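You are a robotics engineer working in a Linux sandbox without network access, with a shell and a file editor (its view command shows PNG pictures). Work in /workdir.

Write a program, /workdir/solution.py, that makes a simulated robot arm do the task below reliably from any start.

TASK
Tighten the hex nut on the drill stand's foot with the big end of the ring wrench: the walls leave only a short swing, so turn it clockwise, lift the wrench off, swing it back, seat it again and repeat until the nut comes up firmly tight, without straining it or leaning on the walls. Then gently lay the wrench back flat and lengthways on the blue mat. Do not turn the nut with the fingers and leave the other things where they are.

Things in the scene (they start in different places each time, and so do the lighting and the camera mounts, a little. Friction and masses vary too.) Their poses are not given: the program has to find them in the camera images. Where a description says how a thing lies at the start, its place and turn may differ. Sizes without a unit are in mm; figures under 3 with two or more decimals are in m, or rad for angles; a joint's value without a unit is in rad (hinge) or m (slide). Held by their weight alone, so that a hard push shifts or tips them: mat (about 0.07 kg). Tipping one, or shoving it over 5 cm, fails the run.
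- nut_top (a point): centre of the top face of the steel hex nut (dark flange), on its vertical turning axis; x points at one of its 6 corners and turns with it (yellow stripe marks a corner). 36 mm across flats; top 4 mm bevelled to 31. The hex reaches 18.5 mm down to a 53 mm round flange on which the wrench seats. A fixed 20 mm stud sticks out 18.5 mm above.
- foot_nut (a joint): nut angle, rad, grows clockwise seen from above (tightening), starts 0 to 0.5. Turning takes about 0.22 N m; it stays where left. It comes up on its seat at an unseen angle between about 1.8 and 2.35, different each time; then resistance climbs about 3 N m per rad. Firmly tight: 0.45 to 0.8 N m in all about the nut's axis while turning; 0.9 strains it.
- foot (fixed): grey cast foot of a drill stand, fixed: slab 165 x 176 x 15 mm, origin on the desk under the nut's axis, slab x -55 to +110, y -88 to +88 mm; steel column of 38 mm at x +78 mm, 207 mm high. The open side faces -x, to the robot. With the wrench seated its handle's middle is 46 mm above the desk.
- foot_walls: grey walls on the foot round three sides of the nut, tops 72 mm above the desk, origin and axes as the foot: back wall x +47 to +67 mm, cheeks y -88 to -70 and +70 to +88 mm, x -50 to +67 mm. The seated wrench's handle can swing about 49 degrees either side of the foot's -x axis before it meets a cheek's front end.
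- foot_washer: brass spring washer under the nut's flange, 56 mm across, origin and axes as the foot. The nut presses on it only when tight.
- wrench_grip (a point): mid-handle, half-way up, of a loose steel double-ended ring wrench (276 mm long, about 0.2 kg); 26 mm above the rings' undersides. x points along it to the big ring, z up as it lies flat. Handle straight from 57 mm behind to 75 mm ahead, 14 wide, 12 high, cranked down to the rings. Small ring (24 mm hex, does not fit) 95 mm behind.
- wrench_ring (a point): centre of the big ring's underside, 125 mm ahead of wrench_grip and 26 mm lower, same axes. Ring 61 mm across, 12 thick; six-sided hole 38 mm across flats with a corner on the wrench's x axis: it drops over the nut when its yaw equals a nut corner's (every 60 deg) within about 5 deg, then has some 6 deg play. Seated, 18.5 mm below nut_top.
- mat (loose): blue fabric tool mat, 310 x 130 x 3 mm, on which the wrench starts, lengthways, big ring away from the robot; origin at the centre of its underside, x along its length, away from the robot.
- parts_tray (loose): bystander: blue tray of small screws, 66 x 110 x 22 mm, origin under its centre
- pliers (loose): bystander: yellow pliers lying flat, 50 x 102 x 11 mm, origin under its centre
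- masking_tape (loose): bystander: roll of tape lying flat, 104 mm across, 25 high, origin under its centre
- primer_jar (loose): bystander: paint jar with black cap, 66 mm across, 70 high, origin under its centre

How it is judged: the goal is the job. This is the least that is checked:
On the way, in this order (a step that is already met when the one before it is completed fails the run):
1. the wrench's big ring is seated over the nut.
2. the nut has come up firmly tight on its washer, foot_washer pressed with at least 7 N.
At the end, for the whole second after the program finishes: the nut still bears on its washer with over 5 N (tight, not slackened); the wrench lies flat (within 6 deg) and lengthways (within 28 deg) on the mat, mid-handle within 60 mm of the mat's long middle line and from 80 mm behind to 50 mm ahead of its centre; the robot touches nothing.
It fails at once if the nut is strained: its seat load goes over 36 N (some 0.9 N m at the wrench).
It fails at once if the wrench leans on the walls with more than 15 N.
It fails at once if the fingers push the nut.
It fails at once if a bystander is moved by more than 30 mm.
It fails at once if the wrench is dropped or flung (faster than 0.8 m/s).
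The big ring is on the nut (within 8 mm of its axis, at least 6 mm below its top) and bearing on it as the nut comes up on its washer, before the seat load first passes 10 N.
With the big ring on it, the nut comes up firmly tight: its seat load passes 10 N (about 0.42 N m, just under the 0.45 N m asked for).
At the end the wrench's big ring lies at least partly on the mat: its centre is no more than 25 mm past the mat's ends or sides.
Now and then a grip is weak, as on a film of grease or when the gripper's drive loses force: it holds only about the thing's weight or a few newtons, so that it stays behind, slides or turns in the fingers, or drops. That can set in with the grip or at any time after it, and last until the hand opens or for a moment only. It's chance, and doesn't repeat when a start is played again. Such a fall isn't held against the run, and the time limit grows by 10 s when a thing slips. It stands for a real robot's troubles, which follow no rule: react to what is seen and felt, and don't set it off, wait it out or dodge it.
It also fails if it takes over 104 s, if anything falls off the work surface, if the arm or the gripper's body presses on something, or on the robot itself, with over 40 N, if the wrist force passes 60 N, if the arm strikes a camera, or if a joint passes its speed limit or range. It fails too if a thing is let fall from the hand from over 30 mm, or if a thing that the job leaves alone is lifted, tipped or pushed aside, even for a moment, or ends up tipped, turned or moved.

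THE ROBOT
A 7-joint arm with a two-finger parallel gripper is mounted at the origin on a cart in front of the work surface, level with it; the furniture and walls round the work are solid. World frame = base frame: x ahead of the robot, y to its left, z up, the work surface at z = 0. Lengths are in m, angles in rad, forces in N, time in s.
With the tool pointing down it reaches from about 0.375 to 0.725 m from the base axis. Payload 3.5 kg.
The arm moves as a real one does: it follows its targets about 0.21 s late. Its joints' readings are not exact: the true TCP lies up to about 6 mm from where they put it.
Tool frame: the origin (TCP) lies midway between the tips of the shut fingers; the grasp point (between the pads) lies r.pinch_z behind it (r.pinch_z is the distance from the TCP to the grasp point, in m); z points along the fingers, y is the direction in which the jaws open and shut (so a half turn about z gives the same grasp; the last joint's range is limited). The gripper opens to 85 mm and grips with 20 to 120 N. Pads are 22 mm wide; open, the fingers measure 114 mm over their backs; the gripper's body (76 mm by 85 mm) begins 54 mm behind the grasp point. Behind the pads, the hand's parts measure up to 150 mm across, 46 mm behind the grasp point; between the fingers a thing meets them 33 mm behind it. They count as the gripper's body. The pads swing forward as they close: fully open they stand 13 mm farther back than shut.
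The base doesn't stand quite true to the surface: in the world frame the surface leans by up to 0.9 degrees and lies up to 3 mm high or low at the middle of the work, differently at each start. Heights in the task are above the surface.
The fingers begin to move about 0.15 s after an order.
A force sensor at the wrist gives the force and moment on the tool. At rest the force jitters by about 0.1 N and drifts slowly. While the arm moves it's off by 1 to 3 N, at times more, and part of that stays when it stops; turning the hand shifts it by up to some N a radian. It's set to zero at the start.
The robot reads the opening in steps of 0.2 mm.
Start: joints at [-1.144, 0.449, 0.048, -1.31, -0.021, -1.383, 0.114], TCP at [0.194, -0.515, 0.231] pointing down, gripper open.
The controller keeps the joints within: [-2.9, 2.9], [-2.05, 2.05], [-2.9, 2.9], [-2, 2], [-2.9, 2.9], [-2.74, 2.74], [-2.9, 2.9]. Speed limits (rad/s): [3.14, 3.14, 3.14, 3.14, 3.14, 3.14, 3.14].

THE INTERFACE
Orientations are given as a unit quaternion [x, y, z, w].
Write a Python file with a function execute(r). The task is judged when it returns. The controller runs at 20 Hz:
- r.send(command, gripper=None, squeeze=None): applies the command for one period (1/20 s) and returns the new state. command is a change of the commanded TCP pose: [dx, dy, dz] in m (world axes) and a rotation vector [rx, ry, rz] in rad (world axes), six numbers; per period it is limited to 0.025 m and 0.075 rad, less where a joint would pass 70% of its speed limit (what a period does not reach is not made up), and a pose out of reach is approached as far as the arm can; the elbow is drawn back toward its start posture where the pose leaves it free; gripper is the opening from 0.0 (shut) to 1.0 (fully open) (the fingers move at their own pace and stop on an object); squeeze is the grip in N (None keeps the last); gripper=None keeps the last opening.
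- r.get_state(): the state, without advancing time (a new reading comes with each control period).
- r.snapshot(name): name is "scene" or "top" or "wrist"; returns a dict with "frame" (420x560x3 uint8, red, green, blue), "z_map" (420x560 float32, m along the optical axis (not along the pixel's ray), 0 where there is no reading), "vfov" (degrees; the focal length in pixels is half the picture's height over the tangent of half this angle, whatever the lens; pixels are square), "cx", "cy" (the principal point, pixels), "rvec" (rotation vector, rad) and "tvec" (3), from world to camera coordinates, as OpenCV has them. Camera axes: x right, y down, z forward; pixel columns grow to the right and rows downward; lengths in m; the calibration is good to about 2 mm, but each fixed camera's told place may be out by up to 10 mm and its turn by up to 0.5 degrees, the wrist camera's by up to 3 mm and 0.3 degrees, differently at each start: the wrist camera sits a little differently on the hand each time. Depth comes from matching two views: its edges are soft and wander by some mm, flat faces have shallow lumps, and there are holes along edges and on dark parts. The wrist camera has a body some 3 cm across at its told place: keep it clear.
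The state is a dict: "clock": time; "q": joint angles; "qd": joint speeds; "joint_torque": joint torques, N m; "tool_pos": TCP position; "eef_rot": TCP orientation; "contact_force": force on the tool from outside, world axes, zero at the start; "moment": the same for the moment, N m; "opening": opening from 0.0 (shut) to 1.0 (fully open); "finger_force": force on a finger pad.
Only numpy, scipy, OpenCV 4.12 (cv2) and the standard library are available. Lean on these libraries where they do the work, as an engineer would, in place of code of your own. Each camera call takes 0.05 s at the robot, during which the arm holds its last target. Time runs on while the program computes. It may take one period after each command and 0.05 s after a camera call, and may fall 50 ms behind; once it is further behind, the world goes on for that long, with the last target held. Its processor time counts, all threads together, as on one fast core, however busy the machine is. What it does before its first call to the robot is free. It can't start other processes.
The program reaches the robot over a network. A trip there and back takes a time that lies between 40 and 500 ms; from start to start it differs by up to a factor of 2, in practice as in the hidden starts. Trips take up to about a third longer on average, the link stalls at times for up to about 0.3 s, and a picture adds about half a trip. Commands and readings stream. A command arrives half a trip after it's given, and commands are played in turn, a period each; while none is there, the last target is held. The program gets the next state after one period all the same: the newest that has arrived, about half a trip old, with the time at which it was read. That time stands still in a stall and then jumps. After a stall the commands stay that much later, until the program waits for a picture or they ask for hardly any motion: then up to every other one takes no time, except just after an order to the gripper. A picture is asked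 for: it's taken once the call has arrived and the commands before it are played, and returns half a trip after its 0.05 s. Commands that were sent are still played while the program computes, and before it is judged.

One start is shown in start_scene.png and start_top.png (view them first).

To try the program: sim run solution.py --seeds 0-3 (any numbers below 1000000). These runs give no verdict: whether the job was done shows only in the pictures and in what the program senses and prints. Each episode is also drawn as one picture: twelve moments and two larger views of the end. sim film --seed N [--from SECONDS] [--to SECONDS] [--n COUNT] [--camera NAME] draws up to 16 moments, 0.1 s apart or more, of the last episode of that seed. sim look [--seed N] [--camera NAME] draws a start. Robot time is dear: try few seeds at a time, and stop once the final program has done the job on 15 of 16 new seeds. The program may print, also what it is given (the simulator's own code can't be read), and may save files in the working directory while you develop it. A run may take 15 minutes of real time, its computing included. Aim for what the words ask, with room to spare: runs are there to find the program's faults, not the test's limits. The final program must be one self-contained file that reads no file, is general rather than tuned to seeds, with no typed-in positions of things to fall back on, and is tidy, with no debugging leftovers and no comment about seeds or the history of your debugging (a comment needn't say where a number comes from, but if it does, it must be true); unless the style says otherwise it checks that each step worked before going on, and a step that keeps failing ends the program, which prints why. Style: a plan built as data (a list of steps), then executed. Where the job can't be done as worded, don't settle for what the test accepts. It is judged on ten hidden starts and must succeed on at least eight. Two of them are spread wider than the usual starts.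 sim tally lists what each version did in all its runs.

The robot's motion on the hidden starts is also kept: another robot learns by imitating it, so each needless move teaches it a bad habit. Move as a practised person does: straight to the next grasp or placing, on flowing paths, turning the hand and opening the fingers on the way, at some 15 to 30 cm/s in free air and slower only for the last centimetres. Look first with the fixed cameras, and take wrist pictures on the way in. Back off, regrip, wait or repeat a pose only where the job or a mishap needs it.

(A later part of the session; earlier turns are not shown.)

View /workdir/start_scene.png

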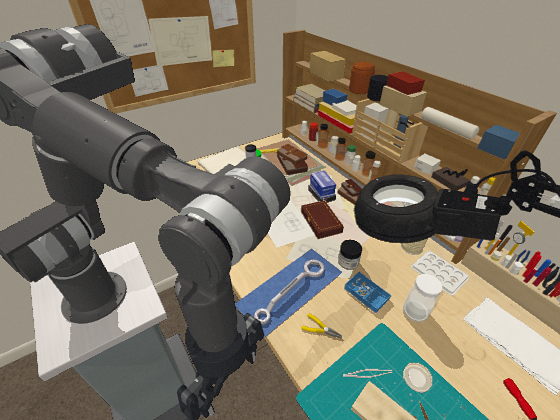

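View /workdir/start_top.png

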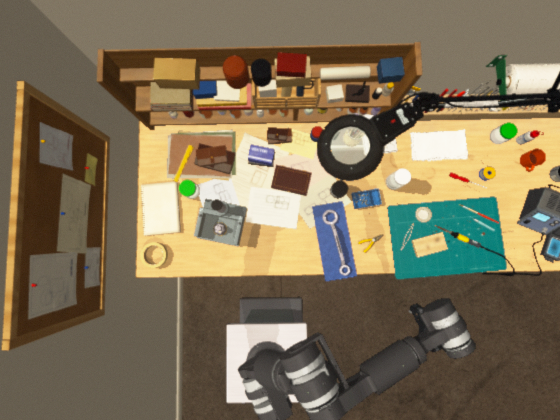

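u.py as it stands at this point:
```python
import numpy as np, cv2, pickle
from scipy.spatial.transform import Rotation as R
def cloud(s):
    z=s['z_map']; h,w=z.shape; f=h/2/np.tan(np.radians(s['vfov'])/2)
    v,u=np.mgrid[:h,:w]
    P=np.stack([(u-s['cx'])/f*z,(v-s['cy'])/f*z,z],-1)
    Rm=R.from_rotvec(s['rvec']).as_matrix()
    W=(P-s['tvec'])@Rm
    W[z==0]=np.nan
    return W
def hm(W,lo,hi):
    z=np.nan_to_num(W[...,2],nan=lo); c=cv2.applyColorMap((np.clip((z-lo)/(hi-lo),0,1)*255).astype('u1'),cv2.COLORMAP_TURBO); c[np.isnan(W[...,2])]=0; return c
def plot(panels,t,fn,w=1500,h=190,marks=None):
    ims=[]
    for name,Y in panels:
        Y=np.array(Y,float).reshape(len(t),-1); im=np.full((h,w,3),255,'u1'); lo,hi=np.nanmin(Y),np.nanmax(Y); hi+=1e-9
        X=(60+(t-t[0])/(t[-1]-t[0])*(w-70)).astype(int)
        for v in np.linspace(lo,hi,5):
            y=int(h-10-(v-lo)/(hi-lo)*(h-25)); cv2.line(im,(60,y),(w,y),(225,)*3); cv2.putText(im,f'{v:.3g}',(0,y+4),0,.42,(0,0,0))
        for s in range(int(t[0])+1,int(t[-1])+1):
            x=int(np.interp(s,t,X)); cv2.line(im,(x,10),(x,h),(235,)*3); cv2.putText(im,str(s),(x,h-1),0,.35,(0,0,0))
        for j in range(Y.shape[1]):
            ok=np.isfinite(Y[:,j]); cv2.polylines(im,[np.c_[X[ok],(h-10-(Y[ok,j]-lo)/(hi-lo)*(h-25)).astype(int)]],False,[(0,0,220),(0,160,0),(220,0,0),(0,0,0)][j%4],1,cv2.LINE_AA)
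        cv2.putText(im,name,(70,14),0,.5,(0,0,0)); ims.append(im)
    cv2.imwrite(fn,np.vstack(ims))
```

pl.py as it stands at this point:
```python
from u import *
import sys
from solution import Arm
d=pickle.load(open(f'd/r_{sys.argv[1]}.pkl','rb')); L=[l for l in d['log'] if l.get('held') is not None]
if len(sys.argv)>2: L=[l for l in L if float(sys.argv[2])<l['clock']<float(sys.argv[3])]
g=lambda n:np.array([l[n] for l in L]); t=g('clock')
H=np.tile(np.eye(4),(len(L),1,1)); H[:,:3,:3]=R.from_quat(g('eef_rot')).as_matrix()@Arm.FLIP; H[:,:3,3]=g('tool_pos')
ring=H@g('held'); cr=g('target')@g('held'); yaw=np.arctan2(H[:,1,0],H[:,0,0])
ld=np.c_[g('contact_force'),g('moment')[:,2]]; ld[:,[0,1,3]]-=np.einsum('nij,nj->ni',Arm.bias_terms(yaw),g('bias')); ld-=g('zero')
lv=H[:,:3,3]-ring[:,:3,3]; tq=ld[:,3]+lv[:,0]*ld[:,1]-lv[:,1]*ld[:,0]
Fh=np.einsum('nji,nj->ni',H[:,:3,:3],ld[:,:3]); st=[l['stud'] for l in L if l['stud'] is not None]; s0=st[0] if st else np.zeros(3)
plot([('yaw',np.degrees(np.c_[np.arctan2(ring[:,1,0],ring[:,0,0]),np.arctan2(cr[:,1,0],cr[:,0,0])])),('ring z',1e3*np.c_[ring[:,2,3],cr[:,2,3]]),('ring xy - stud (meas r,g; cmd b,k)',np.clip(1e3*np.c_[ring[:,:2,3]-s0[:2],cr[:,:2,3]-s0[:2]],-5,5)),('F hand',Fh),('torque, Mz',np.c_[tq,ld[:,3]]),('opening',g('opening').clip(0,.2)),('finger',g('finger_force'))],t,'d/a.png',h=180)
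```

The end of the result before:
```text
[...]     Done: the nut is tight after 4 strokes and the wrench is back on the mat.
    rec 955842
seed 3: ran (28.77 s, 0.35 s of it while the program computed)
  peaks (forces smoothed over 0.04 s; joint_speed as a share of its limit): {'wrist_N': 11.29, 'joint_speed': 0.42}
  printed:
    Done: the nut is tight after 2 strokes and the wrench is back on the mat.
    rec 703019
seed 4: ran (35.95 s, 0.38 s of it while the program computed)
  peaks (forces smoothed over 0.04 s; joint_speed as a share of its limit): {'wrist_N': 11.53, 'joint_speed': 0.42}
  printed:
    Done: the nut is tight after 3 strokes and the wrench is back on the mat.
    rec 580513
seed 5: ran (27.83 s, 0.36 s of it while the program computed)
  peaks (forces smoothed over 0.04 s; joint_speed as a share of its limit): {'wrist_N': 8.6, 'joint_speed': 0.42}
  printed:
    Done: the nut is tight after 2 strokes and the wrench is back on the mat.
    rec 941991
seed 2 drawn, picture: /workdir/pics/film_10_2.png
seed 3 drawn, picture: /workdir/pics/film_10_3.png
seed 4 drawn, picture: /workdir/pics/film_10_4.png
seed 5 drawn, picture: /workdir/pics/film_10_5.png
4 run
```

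```bash
cd /workdir; python3 rep.py 955842 703019 580513 941991; python3 pl.py 955842 8 38; cat > pics.py <<'E'
from u import *
import sys
d=pickle.load(open(f'd/r_{sys.argv[1]}.pkl','rb')); ims=[]
for n,a,s,w in d['pics'][2:]:
    im=a['frame'][...,::-1].copy(); cv2.putText(im,f"{s['clock']:.1f} {w[1]}/{w[2]}",(5,410),0,.8,(0,255,255),2); ims.append(cv2.resize(im,None,fx=.7,fy=.7))
while len(ims)%4: ims.append(ims[0]*0)
cv2.imwrite('d/b.png',np.vstack([np.hstack(ims[i:i+4]) for i in range(0,len(ims),4)]))
E
python3 pics.py 955842
```

View /workdir/d/a.png

View /workdir/d/b.png

```text
955842 seat[Fz0.7 Fxy0.7 dz0.5] turn[take5 sw55 med0.21 max0.27 Fxy3.4] seat[Fz20.4 Fxy4.7 dz2.0] turn[take0 sw1 med0.00 max0.21 Fxy2.3] seat[Fz20.7 Fxy5.5 dz1.6] turn[take7 sw63 med0.23 max0.27 Fxy5.3] seat[Fz-0.1 Fxy1.1 dz1.9] seat[Fz0.4 Fxy1.1 dz2.5] seat[Fz0.4 Fxy0.8 dz2.2] turn[take8 sw21 med0.50 max0.63 Fxy2.0] lay[Fz30.1]
       stud corr [-0.7 -0.4  0. ] [-0.3 -0.3 -0.1] [ 0.8 -0.2 -0.2] [-0.6 -0.3  0.1] [ 0.4  0.4 -0.1] [-0.5 -0.6  0.1] pad x [7.8 8.3]
703019 seat[Fz0.6 Fxy1.1 dz0.6] turn[take8 sw73 med0.25 max0.30 Fxy1.7] seat[Fz0.4 Fxy0.8 dz0.7] turn[take5 sw68 med0.26 max0.66 Fxy4.6] lay[Fz0.4]
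       stud corr [-0.4  0.1 -0.4] [-0.1 -0.  -0.2] pad x [10.5 11.3]
580513 seat[Fz0.8 Fxy0.9 dz0.5] turn[take5 sw47 med0.23 max0.29 Fxy4.7] seat[Fz0.3 Fxy1.3 dz0.6] turn[take5 sw66 med0.26 max0.31 Fxy4.9] seat[Fz0.6 Fxy0.8 dz0.5] turn[take5 sw22 med0.41 max0.61 Fxy5.6] lay[Fz0.2]
       stud corr [ 0.1 -0.5 -0.2] [0.2 0.1 0.1] [-0.  -0.2  0.1] pad x [10.4 10.9]
941991 seat[Fz0.4 Fxy0.9 dz0.5] turn[take6 sw50 med0.21 max0.26 Fxy5.2] seat[Fz0.5 Fxy1.6 dz0.6] turn[take6 sw65 med0.26 max0.64 Fxy6.6] lay[Fz0.4]
       stud corr [-0.7 -0.2 -0.1] [-0.5 -0.1 -0. ] pad x [12.1 12.7]
```

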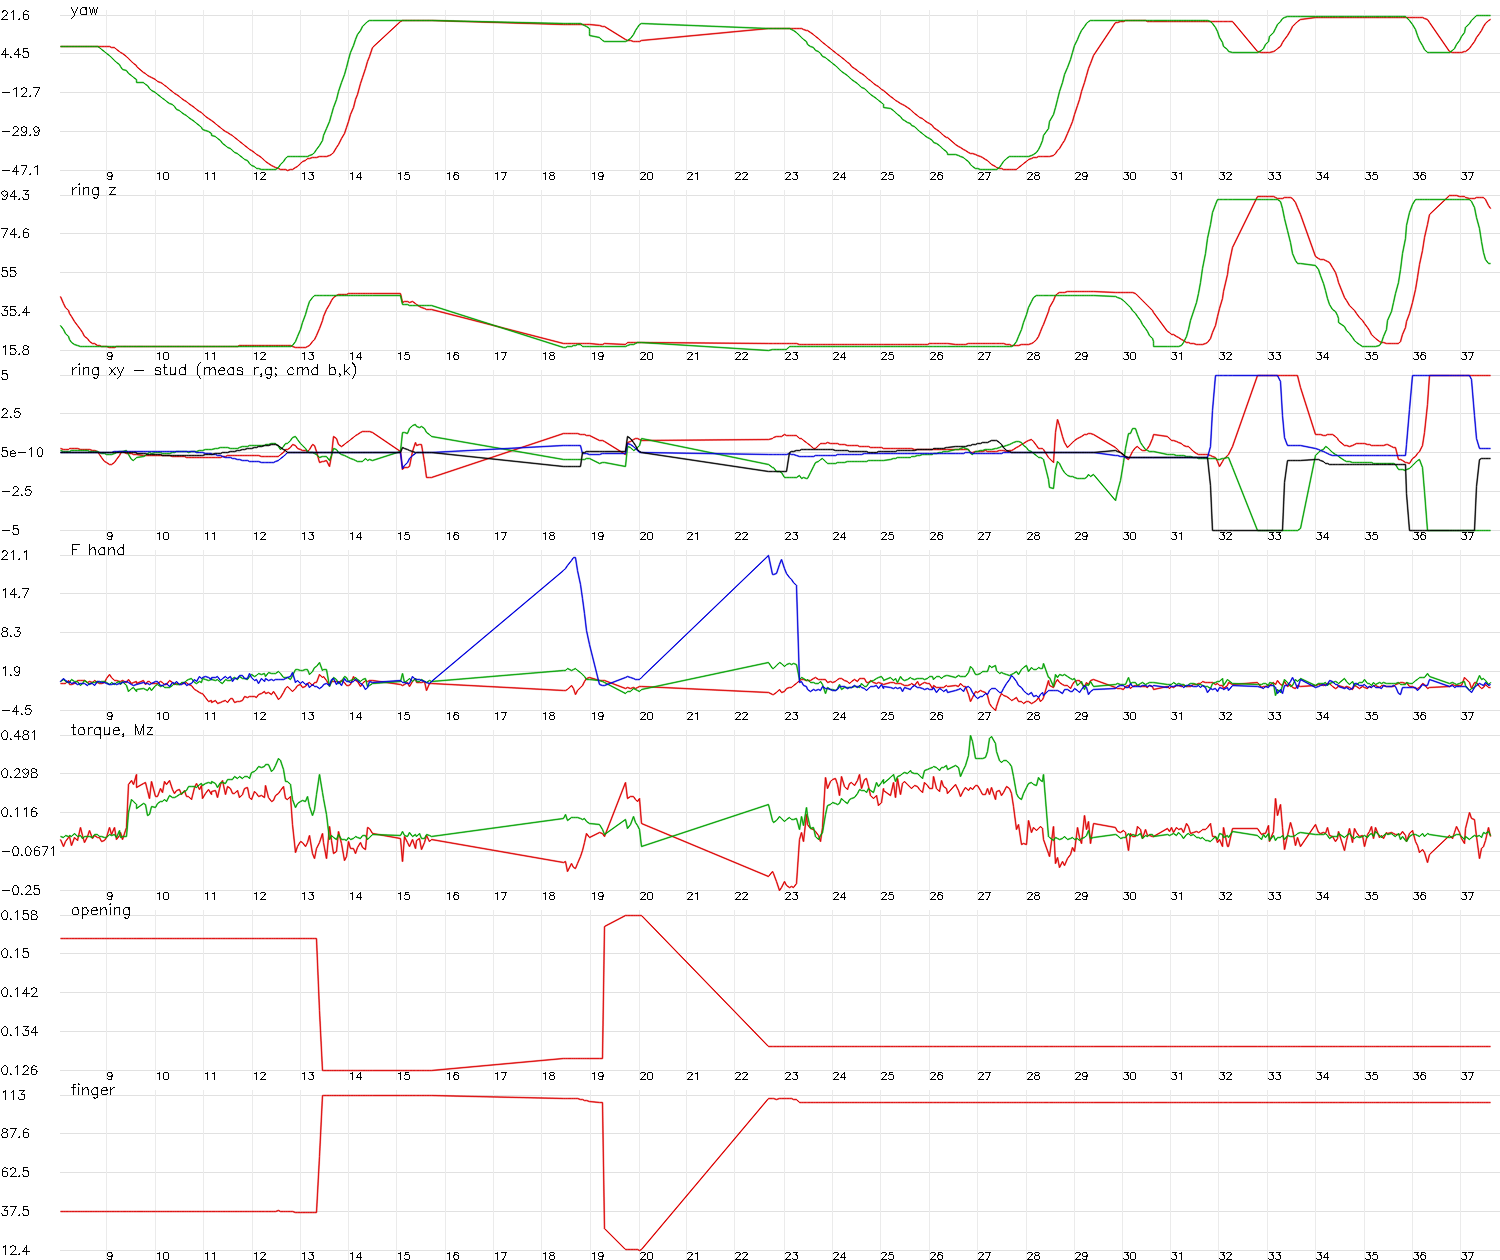

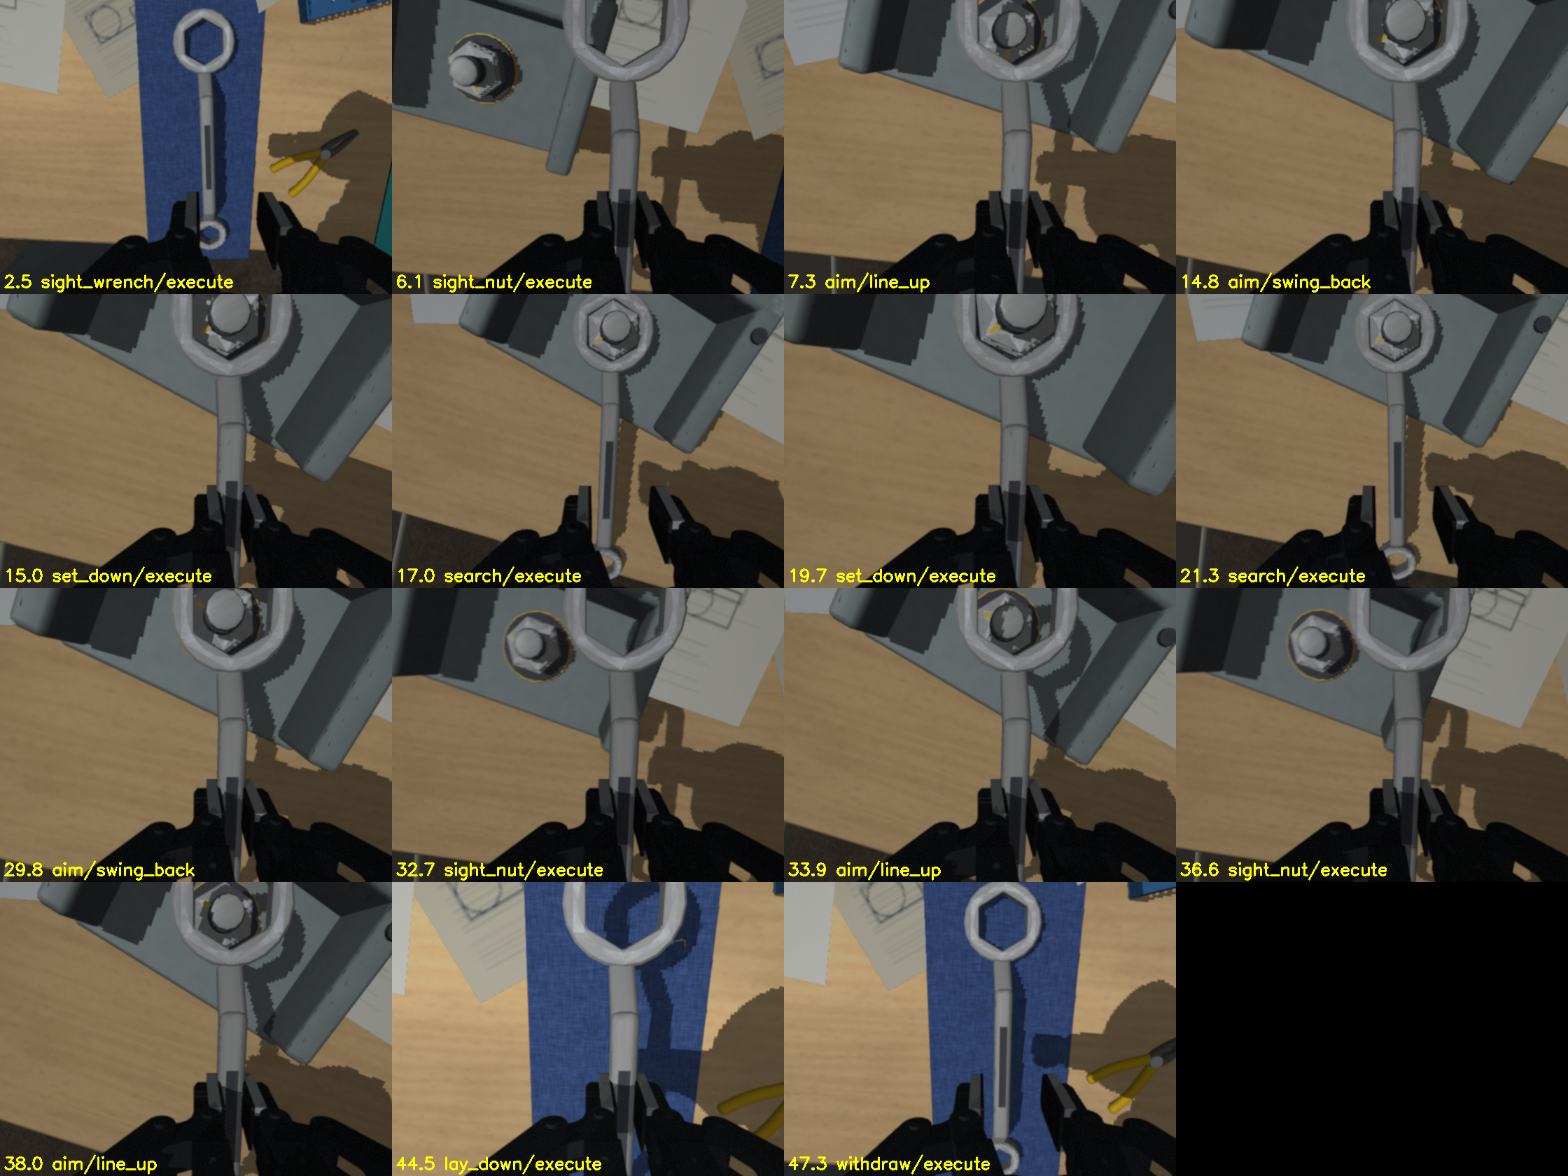

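```bash
cd /workdir; cat > t7.py <<'E'
from u import *
import sys
d=pickle.load(open(f'd/r_{sys.argv[1]}.pkl','rb')); L=d['log']; a,b=float(sys.argv[2]),float(sys.argv[3])
for l in L:
    if a<l['clock']<b: print('%.2f'%l['clock'],l['stack'][l['stack'].index('execute')-1],'op %.3f ff %.0f Fz %.1f z %.1f tz %.1f'%(l['opening'],l['finger_force'],l['contact_force'][2],l['tool_pos'][2]*1e3,l['target'][2,3]*1e3),l['k'], 'rot %.3f'%np.linalg.norm(l['cmd'][3:]))
print('max rot',max(np.linalg.norm(l['cmd'][3:]) for l in L),'max lin',max(np.linalg.norm(l['cmd'][:3]) for l in L))
E
python3 t7.py 955842 3.2 5.6; python3 t7.py 955842 18 19.4;  python3 t7.py 703019 0 0
```

```text
3.22 grasp op 0.380 ff 0 Fz -0.2 z 105.3 tz 36.8 {} rot 0.000
3.27 grasp op 0.380 ff 0 Fz -0.4 z 93.4 tz 31.3 {} rot 0.000
3.32 grasp op 0.380 ff 0 Fz -0.0 z 81.9 tz 25.8 {} rot 0.000
3.37 grasp op 0.380 ff 0 Fz 0.1 z 70.9 tz 20.6 {} rot 0.000
3.41 grasp op 0.380 ff 0 Fz 0.1 z 62.3 tz 16.3 {} rot 0.000
3.45 grasp op 0.380 ff 0 Fz -0.2 z 54.6 tz 13.2 {} rot 0.000
3.51 grasp op 0.380 ff 0 Fz 0.4 z 45.1 tz 11.7 {} rot 0.000
3.55 grasp op 0.380 ff 0 Fz -0.1 z 39.2 tz 11.5 {} rot 0.000
3.62 grasp op 0.380 ff 0 Fz 0.0 z 30.8 tz 11.5 {'gripper': 0.0, 'squeeze': 110.0} rot 0.000
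3.67 grasp op 0.380 ff 0 Fz 0.1 z 25.4 tz 11.5 {} rot 0.000
3.71 grasp op 0.380 ff 0 Fz -0.1 z 21.6 tz 11.5 {} rot 0.000
3.76 grasp op 0.380 ff 0 Fz -0.2 z 18.1 tz 11.5 {} rot 0.000
3.81 grasp op 0.380 ff 0 Fz -0.0 z 15.7 tz 11.5 {} rot 0.000
3.85 grasp op 0.373 ff 0 Fz 0.4 z 14.5 tz 11.5 {} rot 0.000
3.92 grasp op 0.267 ff 0 Fz 0.0 z 13.2 tz 11.5 {} rot 0.000
3.96 grasp op 0.195 ff 0 Fz 0.0 z 12.7 tz 11.5 {} rot 0.000
4.00 grasp op 0.136 ff 91 Fz 8.9 z 12.8 tz 11.5 {} rot 0.000
4.07 sight_nut op 0.131 ff 110 Fz 10.3 z 12.8 tz 12.6 {} rot 0.000
4.12 sight_nut op 0.131 ff 110 Fz 10.4 z 12.8 tz 15.7 {} rot 0.000
4.16 sight_nut op 0.131 ff 110 Fz 10.7 z 12.8 tz 20.8 {} rot 0.000
4.21 sight_nut op 0.131 ff 110 Fz 10.7 z 12.8 tz 27.6 {} rot 0.000
4.23 sight_nut op 0.131 ff 110 Fz 10.4 z 12.8 tz 35.8 {} rot 0.000
4.31 sight_nut op 0.151 ff 41 Fz 2.2 z 12.5 tz 45.1 {} rot 0.000
4.36 sight_nut op 0.153 ff 38 Fz -2.4 z 12.6 tz 55.1 {} rot 0.000
4.41 sight_nut op 0.153 ff 38 Fz -3.2 z 13.6 tz 65.3 {} rot 0.000
4.45 sight_nut op 0.153 ff 38 Fz -3.1 z 16.2 tz 75.2 {} rot 0.000
4.52 sight_nut op 0.153 ff 38 Fz -2.0 z 23.7 tz 84.6 {} rot 0.000
4.56 sight_nut op 0.153 ff 38 Fz -2.9 z 30.0 tz 92.9 {} rot 0.000
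4.61 sight_nut op 0.153 ff 38 Fz -1.5 z 38.3 tz 99.8 {} rot 0.000
4.66 sight_nut op 0.153 ff 38 Fz -1.4 z 47.2 tz 105.0 {} rot 0.000
4.68 sight_nut op 0.153 ff 38 Fz -1.3 z 51.9 tz 108.3 {} rot 0.000
4.73 sight_nut op 0.153 ff 38 Fz -1.0 z 61.2 tz 109.5 {} rot 0.000
4.73 sight_nut op 0.153 ff 38 Fz -1.0 z 61.2 tz 109.5 {} rot 0.000
4.73 sight_nut op 0.153 ff 38 Fz -1.0 z 61.2 tz 109.5 {} rot 0.001
4.91 sight_nut op 0.153 ff 38 Fz -2.4 z 91.2 tz 109.5 {} rot 0.001
4.95 sight_nut op 0.153 ff 38 Fz -1.3 z 97.2 tz 109.4 {} rot 0.001
5.01 sight_nut op 0.153 ff 38 Fz -2.3 z 102.5 tz 109.4 {} rot 0.001
5.07 sight_nut op 0.153 ff 38 Fz -2.4 z 105.4 tz 109.4 {} rot 0.001
5.11 sight_nut op 0.153 ff 37 Fz -2.5 z 106.7 tz 109.4 {} rot 0.001
5.16 sight_nut op 0.153 ff 37 Fz -2.0 z 107.8 tz 109.4 {} rot 0.001
5.21 sight_nut op 0.153 ff 37 Fz -2.7 z 108.7 tz 109.3 {} rot 0.001
5.26 sight_nut op 0.153 ff 37 Fz -1.4 z 109.1 tz 109.3 {} rot 0.001
5.31 sight_nut op 0.153 ff 37 Fz -3.5 z 109.3 tz 109.3 {} rot 0.001
5.37 sight_nut op 0.153 ff 37 Fz -2.9 z 109.5 tz 109.3 {} rot 0.001
5.41 sight_nut op 0.153 ff 37 Fz -2.3 z 109.6 tz 109.3 {} rot 0.000
5.47 sight_nut op 0.153 ff 37 Fz -2.1 z 109.7 tz 109.3 {} rot 0.000
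5.51 sight_nut op 0.153 ff 37 Fz -2.0 z 109.7 tz 109.3 {} rot 0.000
5.55 sight_nut op 0.153 ff 37 Fz -1.9 z 109.8 tz 109.3 {} rot 0.000
max rot 0.09260690744827624 max lin 0.01726946039776368
18.03 grasp op 0.380 ff 0 Fz 0.6 z 39.3 tz 25.7 {} rot 0.000
18.08 grasp op 0.380 ff 0 Fz -0.0 z 35.1 tz 25.7 {} rot 0.000
18.13 grasp op 0.380 ff 0 Fz -0.2 z 32.0 tz 25.7 {} rot 0.000
18.19 grasp op 0.363 ff 0 Fz -0.0 z 29.7 tz 25.7 {} rot 0.000
18.21 grasp op 0.338 ff 0 Fz -0.1 z 29.2 tz 25.7 {} rot 0.000
18.28 grasp op 0.210 ff 0 Fz 0.2 z 27.8 tz 25.7 {} rot 0.000
18.32 grasp op 0.153 ff 29 Fz 8.2 z 27.4 tz 25.7 {} rot 0.000
18.38 grasp op 0.128 ff 110 Fz 16.2 z 27.6 tz 25.7 {} rot 0.000
18.44 seat op 0.128 ff 110 Fz 17.0 z 27.6 tz 26.1 {} rot 0.005
18.48 seat op 0.128 ff 110 Fz 17.5 z 27.6 tz 26.2 {} rot 0.000
18.52 seat op 0.128 ff 110 Fz 17.9 z 27.6 tz 26.4 {} rot 0.000
18.59 seat op 0.128 ff 110 Fz 18.7 z 27.5 tz 26.7 {} rot 0.000
18.63 seat op 0.128 ff 110 Fz 19.2 z 27.5 tz 27.0 {} rot 0.000
18.68 seat op 0.128 ff 111 Fz 19.1 z 27.5 tz 27.3 {} rot 0.000
18.73 seat op 0.128 ff 110 Fz 17.1 z 27.6 tz 27.5 {} rot 0.000
18.78 seat op 0.128 ff 110 Fz 14.9 z 27.6 tz 27.6 {} rot 0.000
18.82 turn op 0.128 ff 110 Fz 12.5 z 27.6 tz 35.3 {} rot 0.093
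18.87 turn op 0.128 ff 109 Fz 10.1 z 27.7 tz 35.3 {} rot 0.007
18.91 turn op 0.128 ff 109 Fz 7.4 z 27.7 tz 35.3 {} rot 0.011
18.97 turn op 0.128 ff 109 Fz 5.1 z 27.8 tz 35.3 {} rot 0.015
18.97 turn op 0.128 ff 109 Fz 5.1 z 27.8 tz 35.3 {} rot 0.017
18.97 turn op 0.128 ff 109 Fz 5.1 z 27.8 tz 35.3 {} rot 0.018
18.97 turn op 0.128 ff 109 Fz 5.1 z 27.8 tz 35.3 {} rot 0.018
19.18 turn op 0.128 ff 108 Fz -1.5 z 31.7 tz 35.3 {} rot 0.017
19.23 turn op 0.128 ff 108 Fz -1.7 z 32.5 tz 35.3 {} rot 0.017
19.28 turn op 0.156 ff 26 Fz -1.8 z 33.1 tz 35.3 {} rot 0.014
max rot 0.09260690744827624 max lin 0.01726946039776368
max rot 0.0627785147734722 max lin 0.017259087135542025
```

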